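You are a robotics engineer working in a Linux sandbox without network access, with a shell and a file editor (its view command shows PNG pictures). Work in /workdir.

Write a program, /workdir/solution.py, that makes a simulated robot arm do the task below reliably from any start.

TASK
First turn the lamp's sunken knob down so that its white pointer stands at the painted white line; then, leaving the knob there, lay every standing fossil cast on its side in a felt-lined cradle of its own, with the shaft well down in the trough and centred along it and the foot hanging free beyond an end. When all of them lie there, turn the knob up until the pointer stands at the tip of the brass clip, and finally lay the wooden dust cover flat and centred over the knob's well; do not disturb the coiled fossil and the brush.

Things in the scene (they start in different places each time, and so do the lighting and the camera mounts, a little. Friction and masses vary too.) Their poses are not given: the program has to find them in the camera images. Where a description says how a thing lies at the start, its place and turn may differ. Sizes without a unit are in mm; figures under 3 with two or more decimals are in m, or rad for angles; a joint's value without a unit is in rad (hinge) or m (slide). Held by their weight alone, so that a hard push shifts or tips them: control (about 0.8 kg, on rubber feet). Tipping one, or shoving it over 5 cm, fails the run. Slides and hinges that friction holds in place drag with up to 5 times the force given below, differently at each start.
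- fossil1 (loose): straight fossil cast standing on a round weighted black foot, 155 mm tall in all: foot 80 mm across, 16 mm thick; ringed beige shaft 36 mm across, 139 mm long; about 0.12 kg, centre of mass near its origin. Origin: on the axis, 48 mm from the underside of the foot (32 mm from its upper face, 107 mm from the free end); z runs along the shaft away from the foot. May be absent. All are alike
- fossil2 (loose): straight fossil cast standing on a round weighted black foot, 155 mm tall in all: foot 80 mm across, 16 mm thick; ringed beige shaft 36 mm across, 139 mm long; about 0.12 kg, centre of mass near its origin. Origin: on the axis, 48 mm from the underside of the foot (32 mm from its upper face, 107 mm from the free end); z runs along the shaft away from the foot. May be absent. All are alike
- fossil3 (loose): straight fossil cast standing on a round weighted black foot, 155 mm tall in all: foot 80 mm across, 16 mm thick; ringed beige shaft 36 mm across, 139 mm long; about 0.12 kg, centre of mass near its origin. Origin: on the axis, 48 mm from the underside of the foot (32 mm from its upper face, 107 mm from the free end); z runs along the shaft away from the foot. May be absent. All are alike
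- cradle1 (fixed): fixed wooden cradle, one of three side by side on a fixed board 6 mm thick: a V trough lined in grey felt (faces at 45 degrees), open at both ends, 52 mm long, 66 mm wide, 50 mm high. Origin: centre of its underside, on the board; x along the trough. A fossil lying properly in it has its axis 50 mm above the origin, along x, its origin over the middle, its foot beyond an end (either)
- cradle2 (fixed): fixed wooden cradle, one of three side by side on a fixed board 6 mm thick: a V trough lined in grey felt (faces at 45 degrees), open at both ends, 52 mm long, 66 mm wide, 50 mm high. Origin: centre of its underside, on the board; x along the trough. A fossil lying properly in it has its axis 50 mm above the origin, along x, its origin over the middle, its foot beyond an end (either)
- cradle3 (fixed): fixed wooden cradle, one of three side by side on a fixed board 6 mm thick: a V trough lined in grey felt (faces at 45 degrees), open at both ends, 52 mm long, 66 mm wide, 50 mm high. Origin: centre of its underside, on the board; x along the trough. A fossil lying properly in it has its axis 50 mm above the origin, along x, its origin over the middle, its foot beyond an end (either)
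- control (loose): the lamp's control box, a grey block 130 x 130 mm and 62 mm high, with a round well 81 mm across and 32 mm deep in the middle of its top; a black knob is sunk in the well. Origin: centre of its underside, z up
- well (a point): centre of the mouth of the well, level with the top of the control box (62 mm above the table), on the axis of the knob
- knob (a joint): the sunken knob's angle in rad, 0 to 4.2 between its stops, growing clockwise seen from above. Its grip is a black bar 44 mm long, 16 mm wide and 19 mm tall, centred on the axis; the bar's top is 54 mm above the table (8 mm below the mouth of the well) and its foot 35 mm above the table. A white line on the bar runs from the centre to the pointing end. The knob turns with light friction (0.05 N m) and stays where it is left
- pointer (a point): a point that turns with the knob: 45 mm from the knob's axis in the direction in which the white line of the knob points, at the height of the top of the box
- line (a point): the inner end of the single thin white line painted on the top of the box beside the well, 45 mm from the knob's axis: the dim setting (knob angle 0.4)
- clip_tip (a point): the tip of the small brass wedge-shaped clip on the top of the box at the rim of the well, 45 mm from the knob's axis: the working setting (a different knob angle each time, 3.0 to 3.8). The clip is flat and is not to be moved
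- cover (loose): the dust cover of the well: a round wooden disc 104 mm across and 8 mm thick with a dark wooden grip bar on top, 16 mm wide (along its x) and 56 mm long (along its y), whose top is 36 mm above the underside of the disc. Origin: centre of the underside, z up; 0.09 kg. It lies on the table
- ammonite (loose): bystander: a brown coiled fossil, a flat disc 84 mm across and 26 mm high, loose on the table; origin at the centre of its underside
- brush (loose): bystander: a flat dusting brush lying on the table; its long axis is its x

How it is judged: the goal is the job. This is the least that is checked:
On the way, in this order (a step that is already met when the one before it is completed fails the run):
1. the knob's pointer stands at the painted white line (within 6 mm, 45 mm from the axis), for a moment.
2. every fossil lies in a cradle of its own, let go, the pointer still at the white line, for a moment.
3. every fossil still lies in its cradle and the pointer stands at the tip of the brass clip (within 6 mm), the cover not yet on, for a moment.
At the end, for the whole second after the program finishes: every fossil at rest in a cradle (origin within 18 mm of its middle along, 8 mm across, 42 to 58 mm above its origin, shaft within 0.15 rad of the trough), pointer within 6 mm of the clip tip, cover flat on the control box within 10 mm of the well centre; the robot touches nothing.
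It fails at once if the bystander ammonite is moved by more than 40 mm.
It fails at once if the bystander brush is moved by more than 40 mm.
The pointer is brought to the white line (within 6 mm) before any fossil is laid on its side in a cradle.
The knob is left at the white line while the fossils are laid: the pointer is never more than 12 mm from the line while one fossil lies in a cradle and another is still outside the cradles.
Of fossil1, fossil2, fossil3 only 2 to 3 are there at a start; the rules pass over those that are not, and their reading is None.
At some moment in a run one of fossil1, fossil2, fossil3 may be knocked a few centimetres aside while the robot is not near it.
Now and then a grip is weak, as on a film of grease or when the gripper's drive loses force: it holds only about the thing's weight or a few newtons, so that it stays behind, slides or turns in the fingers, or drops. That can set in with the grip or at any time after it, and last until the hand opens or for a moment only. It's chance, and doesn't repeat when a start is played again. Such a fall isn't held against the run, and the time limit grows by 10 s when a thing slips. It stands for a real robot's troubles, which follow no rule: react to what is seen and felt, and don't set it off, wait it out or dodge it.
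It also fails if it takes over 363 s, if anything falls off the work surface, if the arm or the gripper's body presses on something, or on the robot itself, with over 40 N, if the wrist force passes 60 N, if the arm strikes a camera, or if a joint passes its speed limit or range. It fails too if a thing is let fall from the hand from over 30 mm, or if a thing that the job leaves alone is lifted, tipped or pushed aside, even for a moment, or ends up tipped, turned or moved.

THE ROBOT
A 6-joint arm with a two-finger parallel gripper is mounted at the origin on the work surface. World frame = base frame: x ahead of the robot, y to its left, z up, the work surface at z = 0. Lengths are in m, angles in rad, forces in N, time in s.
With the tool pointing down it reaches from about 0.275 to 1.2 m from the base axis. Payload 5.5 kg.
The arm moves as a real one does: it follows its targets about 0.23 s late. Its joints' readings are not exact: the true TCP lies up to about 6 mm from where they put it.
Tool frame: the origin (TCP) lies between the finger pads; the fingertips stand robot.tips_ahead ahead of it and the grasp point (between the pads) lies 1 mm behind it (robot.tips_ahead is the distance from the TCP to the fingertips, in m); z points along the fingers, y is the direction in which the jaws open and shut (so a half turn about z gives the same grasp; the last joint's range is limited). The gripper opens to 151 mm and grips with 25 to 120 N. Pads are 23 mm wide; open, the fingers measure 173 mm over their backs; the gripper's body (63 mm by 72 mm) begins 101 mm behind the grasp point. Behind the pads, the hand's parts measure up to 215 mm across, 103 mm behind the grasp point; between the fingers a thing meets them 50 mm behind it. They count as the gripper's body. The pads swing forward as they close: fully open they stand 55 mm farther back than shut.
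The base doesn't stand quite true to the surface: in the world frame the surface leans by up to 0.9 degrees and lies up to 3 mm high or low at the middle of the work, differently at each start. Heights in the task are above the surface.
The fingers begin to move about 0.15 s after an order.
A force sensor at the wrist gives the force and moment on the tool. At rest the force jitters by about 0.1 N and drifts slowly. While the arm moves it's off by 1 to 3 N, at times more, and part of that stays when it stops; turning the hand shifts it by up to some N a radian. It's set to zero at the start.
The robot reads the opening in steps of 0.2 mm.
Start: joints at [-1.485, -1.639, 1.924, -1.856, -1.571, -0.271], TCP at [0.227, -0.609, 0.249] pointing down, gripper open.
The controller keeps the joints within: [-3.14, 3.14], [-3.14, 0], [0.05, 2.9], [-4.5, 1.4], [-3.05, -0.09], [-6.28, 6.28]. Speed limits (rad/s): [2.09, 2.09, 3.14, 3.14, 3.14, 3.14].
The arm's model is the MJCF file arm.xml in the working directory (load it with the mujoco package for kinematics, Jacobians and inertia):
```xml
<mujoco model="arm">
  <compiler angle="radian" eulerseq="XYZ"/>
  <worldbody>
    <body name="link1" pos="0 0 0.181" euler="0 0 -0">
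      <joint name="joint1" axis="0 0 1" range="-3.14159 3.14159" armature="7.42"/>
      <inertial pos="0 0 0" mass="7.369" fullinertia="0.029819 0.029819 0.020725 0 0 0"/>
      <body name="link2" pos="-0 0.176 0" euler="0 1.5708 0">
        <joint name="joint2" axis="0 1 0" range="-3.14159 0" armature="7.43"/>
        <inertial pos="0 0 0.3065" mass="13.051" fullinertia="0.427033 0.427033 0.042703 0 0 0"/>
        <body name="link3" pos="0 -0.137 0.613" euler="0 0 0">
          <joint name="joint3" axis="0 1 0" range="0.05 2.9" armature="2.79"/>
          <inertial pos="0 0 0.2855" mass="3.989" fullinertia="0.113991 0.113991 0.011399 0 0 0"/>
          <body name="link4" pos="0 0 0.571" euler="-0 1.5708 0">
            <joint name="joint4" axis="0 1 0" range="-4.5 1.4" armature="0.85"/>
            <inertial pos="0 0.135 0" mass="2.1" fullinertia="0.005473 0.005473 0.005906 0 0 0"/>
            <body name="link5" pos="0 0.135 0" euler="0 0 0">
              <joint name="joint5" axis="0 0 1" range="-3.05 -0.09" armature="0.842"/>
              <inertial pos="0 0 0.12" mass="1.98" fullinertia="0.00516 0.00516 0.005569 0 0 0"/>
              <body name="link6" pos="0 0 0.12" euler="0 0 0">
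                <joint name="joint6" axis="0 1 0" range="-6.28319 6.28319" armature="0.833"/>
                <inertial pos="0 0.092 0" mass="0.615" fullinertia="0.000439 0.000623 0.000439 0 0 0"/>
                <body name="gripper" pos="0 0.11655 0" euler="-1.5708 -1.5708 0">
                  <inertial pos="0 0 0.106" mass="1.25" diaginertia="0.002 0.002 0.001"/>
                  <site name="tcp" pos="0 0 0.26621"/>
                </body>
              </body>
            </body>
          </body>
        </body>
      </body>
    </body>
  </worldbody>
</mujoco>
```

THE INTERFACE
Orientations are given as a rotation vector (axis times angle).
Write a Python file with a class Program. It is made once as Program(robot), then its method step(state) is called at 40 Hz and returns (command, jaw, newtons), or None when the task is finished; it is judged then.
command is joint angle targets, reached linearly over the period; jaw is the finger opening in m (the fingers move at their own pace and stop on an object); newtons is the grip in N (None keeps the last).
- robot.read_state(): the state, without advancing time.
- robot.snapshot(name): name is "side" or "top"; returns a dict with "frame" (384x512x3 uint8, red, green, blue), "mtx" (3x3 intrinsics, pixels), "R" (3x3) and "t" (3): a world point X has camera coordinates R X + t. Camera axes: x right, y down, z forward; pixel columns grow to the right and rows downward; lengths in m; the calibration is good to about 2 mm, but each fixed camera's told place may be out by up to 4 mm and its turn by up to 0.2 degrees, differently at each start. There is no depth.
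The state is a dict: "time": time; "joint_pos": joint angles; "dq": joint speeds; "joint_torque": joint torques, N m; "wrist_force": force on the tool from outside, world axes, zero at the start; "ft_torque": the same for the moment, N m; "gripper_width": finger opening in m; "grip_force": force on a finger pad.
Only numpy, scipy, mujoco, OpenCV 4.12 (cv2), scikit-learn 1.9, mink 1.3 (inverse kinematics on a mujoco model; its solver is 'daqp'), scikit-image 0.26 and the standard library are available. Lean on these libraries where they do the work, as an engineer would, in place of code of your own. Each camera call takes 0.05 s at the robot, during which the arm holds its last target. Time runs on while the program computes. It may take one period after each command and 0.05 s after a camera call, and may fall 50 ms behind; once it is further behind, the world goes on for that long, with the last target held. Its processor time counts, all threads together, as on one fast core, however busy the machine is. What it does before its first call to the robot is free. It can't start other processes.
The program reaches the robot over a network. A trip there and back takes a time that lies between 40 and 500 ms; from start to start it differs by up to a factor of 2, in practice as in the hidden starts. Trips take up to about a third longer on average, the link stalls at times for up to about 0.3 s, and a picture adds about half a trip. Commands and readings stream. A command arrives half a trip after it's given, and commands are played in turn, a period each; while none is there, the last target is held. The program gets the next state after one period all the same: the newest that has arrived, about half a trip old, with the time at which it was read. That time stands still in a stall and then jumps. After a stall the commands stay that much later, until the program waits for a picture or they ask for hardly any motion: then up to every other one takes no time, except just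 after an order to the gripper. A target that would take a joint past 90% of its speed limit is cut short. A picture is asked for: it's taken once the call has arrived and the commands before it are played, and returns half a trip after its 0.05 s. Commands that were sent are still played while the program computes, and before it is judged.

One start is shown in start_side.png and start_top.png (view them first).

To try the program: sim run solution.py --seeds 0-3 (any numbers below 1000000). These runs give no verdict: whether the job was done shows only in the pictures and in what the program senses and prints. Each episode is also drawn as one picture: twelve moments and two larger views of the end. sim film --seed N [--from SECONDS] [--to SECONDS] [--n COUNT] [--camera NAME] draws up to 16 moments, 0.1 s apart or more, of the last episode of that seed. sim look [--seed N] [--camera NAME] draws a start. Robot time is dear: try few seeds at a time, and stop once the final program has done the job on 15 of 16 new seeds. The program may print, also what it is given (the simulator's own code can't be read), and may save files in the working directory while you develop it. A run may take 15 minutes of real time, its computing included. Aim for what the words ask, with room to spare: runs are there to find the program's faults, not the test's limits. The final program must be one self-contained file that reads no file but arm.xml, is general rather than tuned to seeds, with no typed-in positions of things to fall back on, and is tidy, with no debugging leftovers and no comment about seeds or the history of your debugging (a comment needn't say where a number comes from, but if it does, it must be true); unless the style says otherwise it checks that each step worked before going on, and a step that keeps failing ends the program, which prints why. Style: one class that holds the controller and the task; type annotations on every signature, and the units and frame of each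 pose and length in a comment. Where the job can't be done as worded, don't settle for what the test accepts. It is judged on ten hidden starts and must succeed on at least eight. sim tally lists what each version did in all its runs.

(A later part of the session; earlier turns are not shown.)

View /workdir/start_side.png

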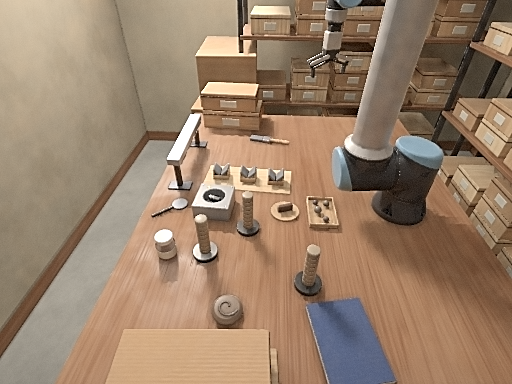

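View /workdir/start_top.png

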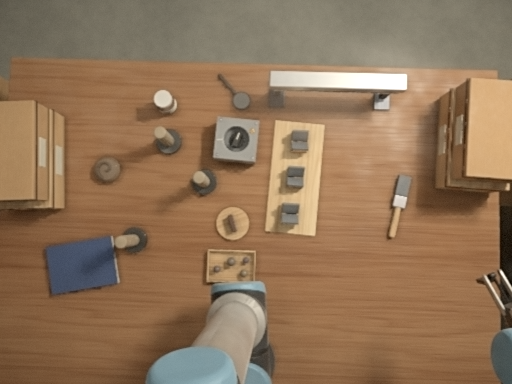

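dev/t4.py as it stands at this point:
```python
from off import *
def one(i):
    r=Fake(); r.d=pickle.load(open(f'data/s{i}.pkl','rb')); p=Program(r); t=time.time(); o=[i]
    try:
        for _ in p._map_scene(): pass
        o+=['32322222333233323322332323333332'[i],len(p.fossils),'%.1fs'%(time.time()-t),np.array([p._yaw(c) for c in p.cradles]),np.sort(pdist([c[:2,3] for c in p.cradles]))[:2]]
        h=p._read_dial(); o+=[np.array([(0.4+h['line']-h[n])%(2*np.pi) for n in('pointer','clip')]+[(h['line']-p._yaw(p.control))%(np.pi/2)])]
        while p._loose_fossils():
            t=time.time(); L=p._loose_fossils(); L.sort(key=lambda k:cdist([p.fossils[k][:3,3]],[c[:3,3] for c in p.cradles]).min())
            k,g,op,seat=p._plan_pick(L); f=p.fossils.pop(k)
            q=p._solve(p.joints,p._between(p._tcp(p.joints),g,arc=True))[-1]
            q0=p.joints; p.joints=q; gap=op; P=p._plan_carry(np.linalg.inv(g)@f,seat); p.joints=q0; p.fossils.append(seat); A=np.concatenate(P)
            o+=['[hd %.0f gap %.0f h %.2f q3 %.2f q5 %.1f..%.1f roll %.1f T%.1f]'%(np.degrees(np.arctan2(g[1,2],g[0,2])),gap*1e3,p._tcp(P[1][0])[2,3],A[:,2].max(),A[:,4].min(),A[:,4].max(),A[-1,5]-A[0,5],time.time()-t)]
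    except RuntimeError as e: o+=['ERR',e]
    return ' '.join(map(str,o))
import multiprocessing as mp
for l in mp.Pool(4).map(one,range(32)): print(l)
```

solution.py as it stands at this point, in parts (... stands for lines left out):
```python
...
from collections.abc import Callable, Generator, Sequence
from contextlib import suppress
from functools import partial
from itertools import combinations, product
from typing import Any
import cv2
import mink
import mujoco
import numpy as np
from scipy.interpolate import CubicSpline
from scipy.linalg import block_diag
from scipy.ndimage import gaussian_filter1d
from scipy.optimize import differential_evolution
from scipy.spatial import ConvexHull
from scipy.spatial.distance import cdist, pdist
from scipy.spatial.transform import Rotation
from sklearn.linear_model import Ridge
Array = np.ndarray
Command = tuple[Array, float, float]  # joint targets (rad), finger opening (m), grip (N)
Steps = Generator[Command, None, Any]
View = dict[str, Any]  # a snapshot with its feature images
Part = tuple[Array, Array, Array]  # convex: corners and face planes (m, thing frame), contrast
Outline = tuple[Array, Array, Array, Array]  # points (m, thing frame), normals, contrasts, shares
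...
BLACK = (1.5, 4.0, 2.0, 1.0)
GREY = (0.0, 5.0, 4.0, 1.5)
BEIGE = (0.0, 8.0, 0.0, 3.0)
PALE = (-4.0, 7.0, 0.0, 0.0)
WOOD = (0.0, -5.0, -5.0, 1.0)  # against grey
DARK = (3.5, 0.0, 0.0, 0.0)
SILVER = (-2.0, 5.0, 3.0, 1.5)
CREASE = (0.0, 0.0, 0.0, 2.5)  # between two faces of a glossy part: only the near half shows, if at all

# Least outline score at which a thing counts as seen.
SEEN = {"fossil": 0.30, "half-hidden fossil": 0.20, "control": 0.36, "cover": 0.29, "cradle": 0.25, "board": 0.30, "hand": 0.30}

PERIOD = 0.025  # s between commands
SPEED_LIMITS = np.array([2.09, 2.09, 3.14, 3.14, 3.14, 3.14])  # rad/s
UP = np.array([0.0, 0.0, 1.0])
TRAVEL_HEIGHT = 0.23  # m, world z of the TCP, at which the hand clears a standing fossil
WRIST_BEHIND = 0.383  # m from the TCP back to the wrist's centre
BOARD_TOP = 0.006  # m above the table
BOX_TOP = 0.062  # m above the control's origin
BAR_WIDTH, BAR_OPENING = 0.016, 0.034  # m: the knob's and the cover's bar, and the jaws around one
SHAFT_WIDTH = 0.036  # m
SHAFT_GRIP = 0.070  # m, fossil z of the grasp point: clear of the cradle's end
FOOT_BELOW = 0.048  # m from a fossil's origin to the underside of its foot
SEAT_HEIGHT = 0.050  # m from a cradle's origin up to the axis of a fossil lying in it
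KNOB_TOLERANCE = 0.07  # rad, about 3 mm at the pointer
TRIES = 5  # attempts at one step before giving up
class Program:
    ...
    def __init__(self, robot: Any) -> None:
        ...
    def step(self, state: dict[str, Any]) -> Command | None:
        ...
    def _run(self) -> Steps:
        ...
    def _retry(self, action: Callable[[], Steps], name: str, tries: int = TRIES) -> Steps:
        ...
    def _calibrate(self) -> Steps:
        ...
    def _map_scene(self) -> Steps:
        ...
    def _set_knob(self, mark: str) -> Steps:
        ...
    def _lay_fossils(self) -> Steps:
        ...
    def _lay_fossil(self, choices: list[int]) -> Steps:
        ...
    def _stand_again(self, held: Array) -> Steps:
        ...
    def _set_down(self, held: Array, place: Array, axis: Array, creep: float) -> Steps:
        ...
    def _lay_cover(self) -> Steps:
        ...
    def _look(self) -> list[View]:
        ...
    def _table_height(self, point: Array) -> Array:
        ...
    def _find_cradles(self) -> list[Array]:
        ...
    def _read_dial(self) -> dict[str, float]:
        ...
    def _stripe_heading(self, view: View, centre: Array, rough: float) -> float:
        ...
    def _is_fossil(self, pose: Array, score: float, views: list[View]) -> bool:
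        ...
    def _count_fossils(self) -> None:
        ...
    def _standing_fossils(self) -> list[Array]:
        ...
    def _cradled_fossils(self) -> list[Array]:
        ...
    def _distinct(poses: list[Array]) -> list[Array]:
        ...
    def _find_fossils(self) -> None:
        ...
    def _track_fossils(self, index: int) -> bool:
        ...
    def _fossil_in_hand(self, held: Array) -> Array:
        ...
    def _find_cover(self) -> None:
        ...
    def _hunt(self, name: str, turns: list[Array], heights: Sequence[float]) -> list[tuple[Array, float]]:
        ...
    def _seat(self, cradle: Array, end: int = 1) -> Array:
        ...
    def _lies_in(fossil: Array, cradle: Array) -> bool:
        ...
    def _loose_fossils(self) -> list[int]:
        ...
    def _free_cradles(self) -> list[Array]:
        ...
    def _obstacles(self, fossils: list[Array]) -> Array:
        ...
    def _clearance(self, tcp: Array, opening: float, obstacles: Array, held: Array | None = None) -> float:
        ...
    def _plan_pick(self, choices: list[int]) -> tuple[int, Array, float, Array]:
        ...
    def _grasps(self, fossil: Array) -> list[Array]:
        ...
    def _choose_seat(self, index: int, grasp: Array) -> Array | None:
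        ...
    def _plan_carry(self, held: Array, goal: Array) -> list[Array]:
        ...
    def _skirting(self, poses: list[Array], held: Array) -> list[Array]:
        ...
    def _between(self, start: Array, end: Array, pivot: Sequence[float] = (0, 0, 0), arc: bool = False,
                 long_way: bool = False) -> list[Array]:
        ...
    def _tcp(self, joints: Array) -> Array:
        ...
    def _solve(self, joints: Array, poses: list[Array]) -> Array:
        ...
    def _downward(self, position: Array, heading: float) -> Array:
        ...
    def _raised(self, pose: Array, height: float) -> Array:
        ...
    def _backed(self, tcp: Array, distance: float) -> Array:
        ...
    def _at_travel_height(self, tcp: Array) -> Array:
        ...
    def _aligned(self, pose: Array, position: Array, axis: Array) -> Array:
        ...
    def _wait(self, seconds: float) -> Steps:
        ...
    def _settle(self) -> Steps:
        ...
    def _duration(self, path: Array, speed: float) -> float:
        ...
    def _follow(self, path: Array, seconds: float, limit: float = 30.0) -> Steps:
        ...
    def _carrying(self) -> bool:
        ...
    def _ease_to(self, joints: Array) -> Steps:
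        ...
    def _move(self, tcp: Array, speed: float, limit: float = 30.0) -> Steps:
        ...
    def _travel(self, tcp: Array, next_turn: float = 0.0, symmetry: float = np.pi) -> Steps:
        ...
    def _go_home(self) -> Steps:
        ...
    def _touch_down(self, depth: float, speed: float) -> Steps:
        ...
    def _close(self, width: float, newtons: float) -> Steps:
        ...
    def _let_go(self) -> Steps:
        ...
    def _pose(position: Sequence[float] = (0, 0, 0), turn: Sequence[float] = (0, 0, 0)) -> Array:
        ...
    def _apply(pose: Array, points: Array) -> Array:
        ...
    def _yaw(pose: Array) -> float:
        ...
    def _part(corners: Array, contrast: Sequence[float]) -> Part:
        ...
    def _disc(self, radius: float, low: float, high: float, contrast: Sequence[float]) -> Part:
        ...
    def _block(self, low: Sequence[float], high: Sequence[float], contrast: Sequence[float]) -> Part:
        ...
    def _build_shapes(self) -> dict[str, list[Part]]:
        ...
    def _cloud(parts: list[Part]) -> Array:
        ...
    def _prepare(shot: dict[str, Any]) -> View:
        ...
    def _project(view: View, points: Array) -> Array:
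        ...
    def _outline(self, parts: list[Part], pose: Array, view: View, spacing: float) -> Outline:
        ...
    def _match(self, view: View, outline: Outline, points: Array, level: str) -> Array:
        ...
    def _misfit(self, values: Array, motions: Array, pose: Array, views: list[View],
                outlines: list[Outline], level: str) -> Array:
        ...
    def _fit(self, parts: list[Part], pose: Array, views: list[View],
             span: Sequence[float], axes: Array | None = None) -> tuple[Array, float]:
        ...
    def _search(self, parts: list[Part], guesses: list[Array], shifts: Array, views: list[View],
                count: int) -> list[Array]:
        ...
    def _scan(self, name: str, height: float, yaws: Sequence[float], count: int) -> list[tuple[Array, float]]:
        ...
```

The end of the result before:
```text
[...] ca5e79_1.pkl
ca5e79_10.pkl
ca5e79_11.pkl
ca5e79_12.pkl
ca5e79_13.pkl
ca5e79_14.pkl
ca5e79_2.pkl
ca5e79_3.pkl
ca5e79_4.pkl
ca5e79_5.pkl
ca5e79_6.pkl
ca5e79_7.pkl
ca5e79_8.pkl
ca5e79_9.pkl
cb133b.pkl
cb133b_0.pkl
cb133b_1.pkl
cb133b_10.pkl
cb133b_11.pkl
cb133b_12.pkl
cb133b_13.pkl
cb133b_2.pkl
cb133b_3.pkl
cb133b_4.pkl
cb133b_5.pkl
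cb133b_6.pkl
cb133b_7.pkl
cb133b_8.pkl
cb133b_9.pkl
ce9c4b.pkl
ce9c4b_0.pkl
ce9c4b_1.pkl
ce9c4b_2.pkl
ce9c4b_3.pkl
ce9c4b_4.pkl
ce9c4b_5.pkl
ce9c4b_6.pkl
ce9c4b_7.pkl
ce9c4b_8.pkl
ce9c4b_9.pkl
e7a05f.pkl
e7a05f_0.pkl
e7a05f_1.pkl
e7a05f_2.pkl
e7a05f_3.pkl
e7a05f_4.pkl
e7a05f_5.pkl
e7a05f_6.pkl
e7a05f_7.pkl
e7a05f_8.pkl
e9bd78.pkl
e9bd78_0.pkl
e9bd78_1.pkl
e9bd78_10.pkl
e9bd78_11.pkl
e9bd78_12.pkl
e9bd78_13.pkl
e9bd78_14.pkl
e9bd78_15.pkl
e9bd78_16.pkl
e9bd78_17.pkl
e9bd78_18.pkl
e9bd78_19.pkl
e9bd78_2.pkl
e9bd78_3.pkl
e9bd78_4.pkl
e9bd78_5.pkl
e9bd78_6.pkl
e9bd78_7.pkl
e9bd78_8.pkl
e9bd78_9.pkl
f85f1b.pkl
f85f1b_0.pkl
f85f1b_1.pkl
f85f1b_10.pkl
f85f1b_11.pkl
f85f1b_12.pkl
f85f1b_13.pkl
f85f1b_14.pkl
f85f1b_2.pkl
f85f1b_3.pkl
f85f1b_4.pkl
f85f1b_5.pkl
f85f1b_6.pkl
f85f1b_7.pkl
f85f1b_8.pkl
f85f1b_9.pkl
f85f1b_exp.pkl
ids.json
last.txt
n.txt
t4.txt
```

```bash
cd /workdir && sed -n 242,268p solution.py; echo ......; sed -n 704,775p solution.py; echo ....; sed -n 1000,1010p solution.py; cat dev/t24.py dev/off.py dev/exp3.py
```

```text
    def _stand_again(self, held: Array) -> Steps:
        """Stand the held fossil (pose in the tool frame) on the nearest free place where one stood."""
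        fossil = self._tcp(self.joints) @ held
        room = cdist(self.stands, self._obstacles(self.fossils)).min(axis=1).clip(0, 0.06)
        stand = self.stands[int(np.argmax(room - 0.01 * np.linalg.norm(self.stands - fossil[:3, 3], axis=1)))]
        for path in self._plan_carry(held, self._aligned(fossil, stand, UP)):
            yield from self._follow(path, self._duration(path, 0.2))
        yield from self._set_down(self._fossil_in_hand(held), stand + 0.004 * UP, UP, 0.0025)

    def _set_down(self, held: Array, place: Array, axis: Array, creep: float) -> Steps:
        """Lower the held fossil (pose in the tool frame) to a place (m, world) with its shaft along
        `axis` (world), the last of the way at `creep` (m/s), and let go of it there."""
        target = self._aligned(self._tcp(self.joints) @ held, place, axis) @ np.linalg.inv(held)
        yield from self._move(self._raised(target, 0.045), 0.1, limit=10.0)
        yield from self._move(self._raised(target, 0.008), 0.025, limit=6.0)
        yield from self._touch_down(0.022, creep)
        yield from self._let_go()

    def _lay_cover(self) -> Steps:
        """Lay the cover over the well, and see that it lies flat and centred."""
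        self._find_cover()
        well = self._apply(self.control, BOX_TOP * UP)
        grip = self._downward((0.015 + self.robot.tips_ahead) * UP, np.pi / 2)  # TCP pose, cover frame
        self.opening = BAR_OPENING
        grasp = yield from self._travel(self._pose(self.aim) @ self.cover @ grip)
        held = np.linalg.inv(grasp) @ self.cover  # pose of the cover in the tool frame
        yield from self._move(self._backed(grasp, 0.032), 0.15)
......
        return 0.25 + max(length / speed, fastest / 0.35)

    def _follow(self, path: Array, seconds: float, limit: float = 30.0) -> Steps:
        """Run along a joint path (rad); fail if the force changes by `limit` (N) or the load is lost."""
        curve = CubicSpline(np.linspace(0, 1, len(path)), path)
        force = np.array(self.state["wrist_force"])
        for joints in curve((1 - np.cos(np.linspace(0, np.pi, int(seconds / PERIOD) + 2)[1:])) / 2):
            self.joints = joints
            yield from self._wait(PERIOD)
            if np.linalg.norm(self.state["wrist_force"] - force) > limit:
                yield from self._ease_to(np.array(self.state["joint_pos"]))
                if self._tcp(path[-1])[2, 3] < self._tcp(path[0])[2, 3] - 0.005:
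                    self.gripped = None  # on the way down, the load rests on what it met
                raise RuntimeError("the hand ran into something")
        yield from self._settle()
        if self.gripped is not None and not self._carrying():
            raise RuntimeError("the thing slipped out of the fingers")

    def _carrying(self) -> bool:
        """Whether what was gripped is still between the fingers."""
        return self.gripped is not None and self.state["gripper_width"] > self.gripped / 2

    def _ease_to(self, joints: Array) -> Steps:
        """Go straight back to joint angles (rad) that the arm had a moment ago."""
        count = int((np.abs(joints - self.joints) / SPEED_LIMITS).max() / (0.4 * PERIOD)) + 2
        for target in np.linspace(self.joints, joints, count)[1:]:
            self.joints = target
            yield from self._wait(PERIOD)
        yield from self._settle()

    def _move(self, tcp: Array, speed: float, limit: float = 30.0) -> Steps:
        """Move to a TCP pose (world frame) at a mean speed (m/s), within a force change `limit` (N)."""
        path = self._solve(self.joints, self._between(self._tcp(self.joints), tcp))
        if np.abs(path[-1] - self.joints).max() > 1e-4:
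            yield from self._follow(path, self._duration(path, speed), limit)

    def _travel(self, tcp: Array, next_turn: float = 0.0, symmetry: float = np.pi) -> Steps:
        """Rise to the travel height and go to above a TCP pose (world frame); return the pose used.

        That may be the given one rolled by multiples of `symmetry` (rad), to keep the last joint near
        the middle of its range before and after it goes on by `next_turn` (rad).
        """
        yield from self._move(self._at_travel_height(self._tcp(self.joints)), 0.2)
        unwound = np.append(self.joints[:5], 0.0)
        path = self._solve(unwound, self._between(self._tcp(unwound), self._at_travel_height(tcp), arc=True))
        roll = -symmetry * round((path[-1, 5] + next_turn / 2) / symmetry)
        path[:, 5] = np.linspace(self.joints[5], path[-1, 5] + roll, len(path))
        if np.abs(path[-1] - self.joints).max() > 1e-3:
            yield from self._follow(path, self._duration(path, 0.4))
        return tcp @ self._pose(turn=(0, 0, roll))

    def _go_home(self) -> Steps:
        """Take the arm out of the cameras' way and look."""
        yield from self._travel(self.home)
        self.views = self._look()

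    def _touch_down(self, depth: float, speed: float) -> Steps:
        """Creep down at `speed` (m/s), by `depth` (m) at most, and stop where the load meets its support."""
        yield from self._wait(0.3)
        force = self.state["wrist_force"][2]
        start = self._tcp(self.joints)
        path = self._solve(self.joints, self._between(start, self._raised(start, -depth)))
        for joints in CubicSpline(np.linspace(0, depth, len(path)), path)(np.arange(0, depth, speed * PERIOD)):
            self.joints = joints
            yield from self._wait(PERIOD)
            if self.state["wrist_force"][2] - force > 2.0:
                yield from self._ease_to(np.array(self.state["joint_pos"]))
                return
        yield from self._settle()

    def _close(self, width: float, newtons: float) -> Steps:
        """Grip with a force (N) and check that the fingers stop on something `width` (m) wide."""
....
        fits = [self._fit(self.shapes[name], pose, self.views, span)
                for pose in self._search(self.shapes[name], guesses, shifts, self.views, count)]
        return [fits[i] for i in np.argsort([-score for _, score in fits])]
from off import *
import multiprocessing as mp
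def one(i):
    r=Fake(); r.d=pickle.load(open(f'data/s{i}.pkl','rb')); p=Program(r); p.views=p._look(); n=int('32322222333233323322332323333332'[i])
    f=p._scan('fossil',.048,[0.],8); return f[n-1][1],f[n][1],max([s for T,s in f[n:] if p._is_fossil(T,1,p.views)]+[0])
R=np.array(mp.Pool(4).map(one,range(32))); print(np.sort(R[:,0])[:5],np.sort(R[:,1])[-5:],np.sort(R[:,2])[-5:])
import pickle,time,sys,os
os.chdir('/workdir'); sys.path.insert(0,'/workdir')
from solution import *
class Fake:
    tips_ahead=.017
    def read_state(s): return dict(joint_pos=np.array([-1.485,-1.639,1.924,-1.856,-1.571,-0.271]),gripper_width=.15,time=0,wrist_force=np.zeros(3))
    def snapshot(s,n): return s.d[n][0]
def draw(p,views,items,Z=3):
    ims=[]
    for v in views:
        im=cv2.resize(v['frame'],None,fx=Z,fy=Z,interpolation=cv2.INTER_CUBIC)
        for n,T in items:
            o=p._outline(p.shapes[n] if isinstance(n,str) else n,T,v,2.5)
            for u in p._project(v,p._apply(T,o[0])): cv2.circle(im,tuple(((u+.5)*Z-.5).round().astype(int).tolist()),1,(0,255,0),-1)
        ims.append(im)
    return ims
np.set_printoptions(precision=3,suppress=True,linewidth=200)
_B2=Program
class Program(_B2):
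    t0=None; loose=False
    def _run(s):
        yield from s._retry(s._calibrate,'cal'); yield from s._map_scene()
        try: yield from s._retry(s._one,'one')
        except RuntimeError as e: print(e)
    def _one(s):
        s._find_fossils(); L=s._loose_fossils()
        if len(L)<len(s.stands): return
        L.sort(key=lambda i:s.fossils[i][1,3]); yield from s._lay_fossil(L[:1]); yield from s._go_home(); s._find_fossils()
        if len(s._loose_fossils())==len(s.stands): raise RuntimeError('not in')
    def step(s,st):
        c=super().step(st)
        if c is None: return c
        if s.gripped and s.t0 is None:
            import os; n=int(open('/workdir/runs/n.txt').read()); 
            s.delay,s.dur,s.w=CASES[s.id]; s.t0=st['time']+s.delay; s.loose=True; print('loosen',CASES[s.id])
        if s.loose and s.opening>0 and st['time']>s.t0: s.loose=False
        if s.loose and 0<st['time']-s.t0<s.dur: return c[0],s.w,25
        return c
CASES={'6eb2f5': (3.2, 0.6, 0.05), 'ca5e79': (2.5, 99, 0.0358), '309536': (1.0, 99, 0.0358), 'cb133b': (4.0, 0.5, 0.0359), 'ce9c4b': (3.2, 99, 0.0356), 'e7a05f': (8.0, 99, 0.0358)}
```

```bash
cd /workdir && python - <<'P'
s=open('solution.py').read()
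s=s.replace('''SEEN = {"fossil": 0.30, "half-hidden fossil": 0.20, "control": 0.36, "cover": 0.29, "cradle": 0.25, "board": 0.30, "hand": 0.30}''','''SEEN = {"fossil": 0.39, "half-hidden fossil": 0.28, "control": 0.36, "cover": 0.29, "cradle": 0.25,
        "board": 0.30, "hand": 0.30}''')
open('solution.py','w').write(s)
P
cat dev/t18.py; cat runs/ids.json; nproc
```

```text
from off import *
import json,re,multiprocessing as mp
m=json.load(open('runs/ids.json'))
def one(s):
    p=Program(Fake()); i=m[s]; d=pickle.load(open(f'runs/{i}.pkl','rb')); o=[]
    p.cradles=d['cradles']; p.control=d['control']; p.stands=d['stands']; p.table=d['table']
    for t in [t for t in d['txt'] if 'look' in t and '_go_home' in t][1:]:
        p.views=[p._prepare(v) for v in pickle.load(open(f'runs/{i}_{t.split()[2]}.pkl','rb'))]
        yl=p.views[0]['fine'][...,2]
        def Y(T): return np.median(cv2.remap(yl,p._project(p.views[0],p._apply(T,np.linspace(.05,.1,8)[:,None]*UP)[None]),None,1))/np.median(yl)
        c=[p._fit(p.shapes['fossil'],p._seat(c,e),p.views,(0.018, 0.006, 0.008, 0, 0.12, 0.12),c) for c in p.cradles for e in(1,-1)]
        st=p._scan('fossil',.048,[0.],8)[:5]
        steps = np.arange(-0.06, 0.061, 0.005); sh=p.shapes['cover on control']
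        g=p._search(sh,[p._pose(p._apply(p.control,BOX_TOP*UP),(0,0,y)) for y in np.arange(8)*np.pi/8],np.array(list(product(steps,steps,[0.]))),p.views,1)[0]
        T,sc=p._fit(sh,g,p.views,(0.006, 0.006, 0.004, 0, 0, 0.3))
        o.append(s+' cr '+' '.join('%.2f(%.1f)'%(x,Y(T)) for T,x in c)+' | st '+' '.join('%.2f(%.1f)'%(x,Y(T)) for T,x in st)+' | cov %.2f %.2f '%(sc,p._scan('cover',0,np.arange(8)*np.pi/8,2)[0][1])+(str(((T-p.control)[:3,3]*1e3).round(1)) if sc>.3 else ''))
    return '\n'.join(o)
for l in mp.Pool(4).map(one,sys.argv[1:]): print(l)
{"0": "0e98d5", "1": "146467", "2": "3178eb", "3": "64ddf5", "4": "f85f1b", "5": "c18a68", "6": "6eb2f5", "7": "ca5e79", "8": "309536", "9": "cb133b", "10": "ce9c4b", "11": "e7a05f", "100": "e9bd78", "101": "20fcf7", "102": "24ddd3", "103": "78eece", "104": "4a530c", "105": "aa977a"}4
```

```bash
cd /workdir && cat > dev/t25.py <<'P'
from off import *
import json,multiprocessing as mp
m=json.load(open('runs/ids.json'))
def one(s):
    p=Program(Fake()); i=m[s]; d=pickle.load(open(f'runs/{i}.pkl','rb')); o=[]
    p.cradles=d['cradles']; p.control=d['control']; p.stands=d['stands']; p.table=d['table']
    L=[t.split()[2] for t in d['txt'] if 'look' in t and '_go_home' in t][1:]
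    ld=lambda k:[p._prepare(v) for v in pickle.load(open(f'runs/{i}_{k}.pkl','rb'))]
    p.first_views=ld(L[0])
    for k in L:
        p.views=ld(k); t=time.time()
        try:
            p._find_fossils(); r=''.join('C' if j not in p._loose_fossils() else 'S' if f[2,2]>.99 else 'x' for j,f in enumerate(p.fossils))
        except RuntimeError as e: r='ERR'
        o.append(f'{k}:{r}'+('(%.0fs)'%(time.time()-t) if time.time()-t>3 else ''))
    return s+' '+' '.join(o)
for l in mp.Pool(4).map(one,sys.argv[1:] or list(m)): print(l)
P
OMP_NUM_THREADS=1 python dev/t25.py; OMP_NUM_THREADS=1 python dev/t4.py | tail -34
```

```text
0 4:SSS 5:SSS 8:CSS 11:CCS 14:CCC 15:CCC 17:CCC
1 4:SS
2 4:SSS 5:SSS 8:CSS 11:CCS 14:CCC 15:CCC 17:CCC
3 4:SS 5:SS 8:CS 11:CC 12:CC 13:CC 15:CC
4 4:SS 5:SS 8:CS 11:CC 12:CC 14:CC
5 4:SS 5:SS 8:CS 11:CC 12:CC 14:CC
6 4:SS 7:SS 9:ERR(5s) 10:ERR(4s) 11:ERR(4s)
7 4:SS 10:SS 14:CS
8 4:SSS 10:SSS 15:CSS
9 4:SSS 9:SSS 13:CSS
10 4:SSS 9:CSS
11 4:SS 8:CS
100 4:SS 5:SS 7:SS 11:CS 15:CC 16:CC 17:CC 19:CC
101 4:SS 5:SS 9:CS 14:CC 15:CC 17:CC
102 4:SS 5:SS 9:CS 13:CC
103 4:SS 5:SS 9:CS 13:CC 14:CC 16:CC
104 4:SSS 5:SSS 9:CSS 15:CSS 21:CSS 26:CSS 31:CCS 35:CCx(5s) 36:CCx(4s) 39:CCC 40:CCC
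105 4:SS 5:SS 7:SS 11:CS 16:CC 17:CC 19:CC
0 3 3 3.2s [1.615 1.743 1.735] [0.114 0.119] [2.512 3.734 0.109] [hd 90 gap 70 h 0.20 q3 2.35 q5 -1.2..-0.9 roll 3.1 T0.0] [hd 90 gap 70 h 0.20 q3 2.50 q5 -1.3..-0.8 roll 2.7 T0.0] [hd 90 gap 70 h 0.20 q3 2.37 q5 -1.4..-0.6 roll 2.2 T0.0]
1 2 2 3.1s [1.505 1.317 1.483] [0.114 0.119] [2.229 3.35  0.101] [hd 90 gap 70 h 0.20 q3 2.53 q5 -1.3..-0.9 roll -3.3 T0.0] [hd 90 gap 70 h 0.20 q3 2.41 q5 -1.3..-0.7 roll -3.8 T0.0]
2 3 3 3.2s [1.739 1.708 1.727] [0.115 0.121] [2.275 3.681 0.114] [hd 100 gap 70 h 0.20 q3 2.32 q5 -1.3..-0.9 roll -3.3 T0.0] [hd 100 gap 70 h 0.20 q3 2.51 q5 -1.4..-0.8 roll -3.6 T0.0] [hd 100 gap 70 h 0.20 q3 2.22 q5 -1.5..-0.7 roll -4.0 T0.0]
3 2 2 3.3s [1.384 1.42  1.509] [0.11  0.117] [2.456 3.611 0.164] [hd 80 gap 70 h 0.20 q3 2.42 q5 -1.3..-0.6 roll 2.2 T0.0] [hd 80 gap 70 h 0.20 q3 2.60 q5 -1.4..-0.6 roll -4.5 T0.0]
4 2 2 3.2s [1.789 1.772 1.789] [0.111 0.114] [2.374 3.376 0.117] [hd 100 gap 70 h 0.20 q3 2.47 q5 -1.3..-0.9 roll 2.9 T0.0] [hd 100 gap 70 h 0.20 q3 2.17 q5 -1.4..-0.7 roll 2.5 T0.0]
5 2 2 3.1s [1.557 1.514 1.58 ] [0.114 0.122] [2.127 3.105 0.109] [hd 90 gap 70 h 0.20 q3 2.55 q5 -1.2..-0.8 roll 3.0 T0.0] [hd 90 gap 70 h 0.20 q3 2.36 q5 -1.3..-0.7 roll -3.8 T0.0]
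6 2 2 3.2s [1.484 1.463 1.416] [0.11  0.117] [2.563 3.315 0.162] [hd 90 gap 70 h 0.20 q3 2.15 q5 -1.3..-0.7 roll -3.6 T0.0] [hd 90 gap 70 h 0.20 q3 2.54 q5 -1.3..-0.7 roll -4.0 T0.0]
7 2 2 3.2s [1.765 1.658 1.71 ] [0.104 0.123] [1.912 3.69  0.132] [hd 100 gap 70 h 0.20 q3 2.14 q5 -1.4..-0.8 roll -3.6 T0.0] [hd 110 gap 70 h 0.20 q3 2.49 q5 -1.4..-0.9 roll -3.5 T0.0]
8 3 3 3.0s [1.53  1.371 1.48 ] [0.113 0.114] [2.382 3.681 0.118] [hd 90 gap 70 h 0.20 q3 2.39 q5 -1.2..-0.9 roll -3.2 T0.0] [hd 90 gap 70 h 0.20 q3 2.52 q5 -1.3..-0.8 roll -3.5 T0.0] [hd 90 gap 70 h 0.20 q3 2.21 q5 -1.4..-0.7 roll -4.0 T0.0]
9 3 3 3.1s [1.585 1.759 1.668] [0.114 0.122] [1.999 3.193 0.129] [hd 90 gap 70 h 0.20 q3 2.53 q5 -1.2..-0.8 roll 2.9 T0.0] [hd 90 gap 70 h 0.20 q3 2.19 q5 -1.3..-0.7 roll 2.4 T0.0] [hd 90 gap 70 h 0.20 q3 2.38 q5 -1.4..-0.7 roll 2.3 T0.0]
10 3 3 3.0s [1.386 1.448 1.424] [0.111 0.118] [2.069 3.297 0.112] [hd 80 gap 70 h 0.20 q3 2.58 q5 -1.1..-0.8 roll -3.3 T0.0] [hd 80 gap 70 h 0.20 q3 2.28 q5 -1.2..-0.7 roll 2.6 T0.0] [hd 80 gap 70 h 0.20 q3 2.57 q5 -1.3..-0.6 roll 2.0 T0.0]
11 2 2 3.2s [1.726 1.625 1.689] [0.11  0.119] [2.015 3.699 0.109] [hd 100 gap 70 h 0.20 q3 2.24 q5 -1.2..-0.9 roll -3.2 T0.0] [hd 100 gap 70 h 0.20 q3 2.32 q5 -1.3..-0.6 roll -3.9 T0.0]
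12 3 3 3.3s [1.577 1.583 1.508] [0.115 0.116] [2.577 3.131 0.149] [hd 90 gap 70 h 0.20 q3 2.29 q5 -1.3..-0.8 roll 2.9 T0.0] [hd 90 gap 70 h 0.20 q3 2.17 q5 -1.3..-0.7 roll -3.7 T0.0] [hd 100 gap 70 h 0.20 q3 2.53 q5 -1.4..-0.9 roll -3.5 T0.0]
13 3 3 3.3s [1.639 1.56  1.624] [0.119 0.122] [2.148 3.07  0.114] [hd 90 gap 70 h 0.20 q3 2.41 q5 -1.2..-0.8 roll 2.9 T0.0] [hd 90 gap 70 h 0.20 q3 2.56 q5 -1.2..-0.7 roll 2.6 T0.0] [hd 90 gap 70 h 0.20 q3 2.29 q5 -1.3..-0.6 roll -4.0 T0.0]
14 3 3 3.2s [1.561 1.572 1.703] [0.112 0.114] [2.495 3.594 0.127] [hd 90 gap 70 h 0.20 q3 2.27 q5 -1.2..-0.8 roll 3.1 T0.0] [hd 90 gap 70 h 0.20 q3 2.24 q5 -1.2..-0.7 roll -3.6 T0.0] [hd 90 gap 70 h 0.20 q3 2.49 q5 -1.4..-0.7 roll 2.5 T0.0]
15 2 2 3.1s [1.513 1.525 1.571] [0.115 0.122] [2.061 3.053 0.131] [hd 90 gap 70 h 0.20 q3 2.25 q5 -1.3..-0.7 roll -3.6 T0.0] [hd 100 gap 70 h 0.20 q3 2.57 q5 -1.4..-0.8 roll -3.6 T0.0]
16 3 3 3.2s [1.667 1.672 1.584] [0.114 0.118] [2.54  3.76  0.129] [hd 100 gap 70 h 0.20 q3 2.37 q5 -1.3..-1.0 roll -3.1 T0.0] [hd 100 gap 70 h 0.20 q3 2.34 q5 -1.3..-0.7 roll -3.6 T0.0] [hd 100 gap 70 h 0.20 q3 2.20 q5 -1.4..-0.7 roll -3.8 T0.0]
17 3 3 3.0s [1.558 1.591 1.654] [0.115 0.118] [2.113 3.507 0.13 ] [hd 90 gap 70 h 0.20 q3 2.46 q5 -1.2..-0.8 roll 3.0 T0.0] [hd 90 gap 70 h 0.20 q3 2.28 q5 -1.3..-0.7 roll 2.5 T0.0] [hd 90 gap 70 h 0.20 q3 2.45 q5 -1.3..-0.6 roll -4.0 T0.0]
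18 2 2 3.1s [1.6   1.74  1.764] [0.113 0.113] [1.968 3.158 0.117] [hd 90 gap 70 h 0.20 q3 2.47 q5 -1.3..-0.7 roll 2.4 T0.0] [hd 90 gap 70 h 0.20 q3 2.28 q5 -1.3..-0.6 roll 2.3 T0.0]
19 2 2 3.0s [1.593 1.475 1.551] [0.114 0.116] [2.535 3.35  0.129] [hd 100 gap 70 h 0.20 q3 2.52 q5 -1.2..-0.9 roll -3.1 T0.0] [hd 90 gap 70 h 0.20 q3 2.50 q5 -1.2..-0.6 roll -4.2 T0.0]
20 3 3 3.2s [1.788 1.677 1.674] [0.115 0.118] [2.065 3.585 0.114] [hd 100 gap 70 h 0.20 q3 2.01 q5 -1.3..-0.8 roll 2.8 T0.0] [hd 100 gap 70 h 0.20 q3 2.23 q5 -1.3..-0.8 roll -3.6 T0.0] [hd 100 gap 70 h 0.20 q3 2.52 q5 -1.4..-0.9 roll -3.5 T0.0]
21 3 3 3.0s [1.406 1.45  1.419] [0.113 0.12 ] [2.048 3.55  0.135] [hd 80 gap 70 h 0.20 q3 2.34 q5 -1.2..-0.8 roll 3.0 T0.0] [hd 80 gap 70 h 0.20 q3 2.32 q5 -1.2..-0.6 roll 2.3 T0.0] [hd 80 gap 70 h 0.20 q3 2.47 q5 -1.3..-0.6 roll 1.7 T0.0]
22 2 2 3.2s [1.565 1.499 1.584] [0.116 0.12 ] [1.99 3.14 0.1 ] [hd 90 gap 70 h 0.20 q3 2.24 q5 -1.3..-0.7 roll -3.7 T0.0] [hd 90 gap 70 h 0.20 q3 2.52 q5 -1.4..-0.8 roll -3.6 T0.0]
23 3 3 2.9s [1.47  1.648 1.61 ] [0.11  0.113] [2.231 3.629 0.159] [hd 80 gap 70 h 0.20 q3 2.38 q5 -1.3..-0.7 roll 2.7 T0.0] [hd 80 gap 70 h 0.20 q3 2.57 q5 -1.3..-0.7 roll 2.4 T0.0] [hd 80 gap 70 h 0.20 q3 2.52 q5 -1.4..-0.6 roll 1.5 T0.0]
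24 2 2 3.2s [1.43  1.412 1.319] [0.116 0.116] [2.103 3.14  0.151] [hd 80 gap 70 h 0.20 q3 2.45 q5 -1.2..-0.8 roll -3.2 T0.0] [hd 80 gap 70 h 0.20 q3 2.45 q5 -1.3..-0.6 roll 2.3 T0.0]
25 3 3 3.2s [1.628 1.609 1.63 ] [0.11  0.118] [2.282 3.07  0.134] [hd 90 gap 70 h 0.20 q3 2.53 q5 -1.3..-0.9 roll 3.1 T0.0] [hd 90 gap 70 h 0.20 q3 2.40 q5 -1.3..-0.7 roll 2.5 T0.0] [hd 90 gap 70 h 0.20 q3 2.56 q5 -1.4..-0.8 roll 2.5 T0.0]
26 3 3 3.1s [1.719 1.796 1.665] [0.116 0.118] [2.325 3.385 0.136] [hd 100 gap 70 h 0.20 q3 2.17 q5 -1.3..-0.9 roll -3.3 T0.0] [hd 100 gap 70 h 0.20 q3 2.13 q5 -1.4..-0.8 roll -3.6 T0.0] [hd 100 gap 70 h 0.20 q3 2.43 q5 -1.5..-0.6 roll 2.0 T0.0]
27 3 3 3.2s [1.724 1.785 1.665] [0.108 0.122] [2.266 3.262 0.139] [hd 100 gap 70 h 0.20 q3 2.10 q5 -1.3..-0.9 roll 2.9 T0.0] [hd 100 gap 70 h 0.20 q3 2.17 q5 -1.4..-0.8 roll -3.7 T0.0] [hd 100 gap 70 h 0.20 q3 2.40 q5 -1.4..-0.7 roll -4.0 T0.0]
28 3 3 3.0s [1.489 1.433 1.421] [0.113 0.124] [2.266 3.786 0.12 ] [hd 90 gap 70 h 0.20 q3 2.29 q5 -1.2..-0.8 roll -3.3 T0.0] [hd 90 gap 70 h 0.20 q3 2.40 q5 -1.2..-0.7 roll -3.5 T0.0] [hd 90 gap 70 h 0.20 q3 2.58 q5 -1.3..-0.7 roll -3.6 T0.0]
29 3 3 3.1s [1.746 1.771 1.707] [0.119 0.12 ] [2.201 3.018 0.136] [hd 100 gap 70 h 0.20 q3 2.26 q5 -1.3..-0.7 roll -3.6 T0.0] [hd 100 gap 70 h 0.20 q3 2.25 q5 -1.4..-0.7 roll 2.5 T0.0] [hd 100 gap 70 h 0.20 q3 2.30 q5 -1.5..-0.6 roll 2.1 T0.0]
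30 3 3 3.1s [1.552 1.635 1.601] [0.113 0.114] [2.045 3.803 0.137] [hd 90 gap 70 h 0.20 q3 2.26 q5 -1.2..-0.9 roll 3.1 T0.0] [hd 90 gap 70 h 0.20 q3 2.34 q5 -1.3..-0.7 roll 2.6 T0.0] [hd 90 gap 70 h 0.20 q3 2.41 q5 -1.3..-0.6 roll -4.1 T0.0]
31 2 2 3.1s [1.529 1.496 1.491] [0.115 0.12 ] [2.374 3.489 0.137] [hd 90 gap 70 h 0.23 q3 2.29 q5 -1.4..-0.7 roll -3.7 T0.1] [hd 90 gap 70 h 0.20 q3 2.58 q5 -1.4..-0.8 roll -3.7 T0.0]
```

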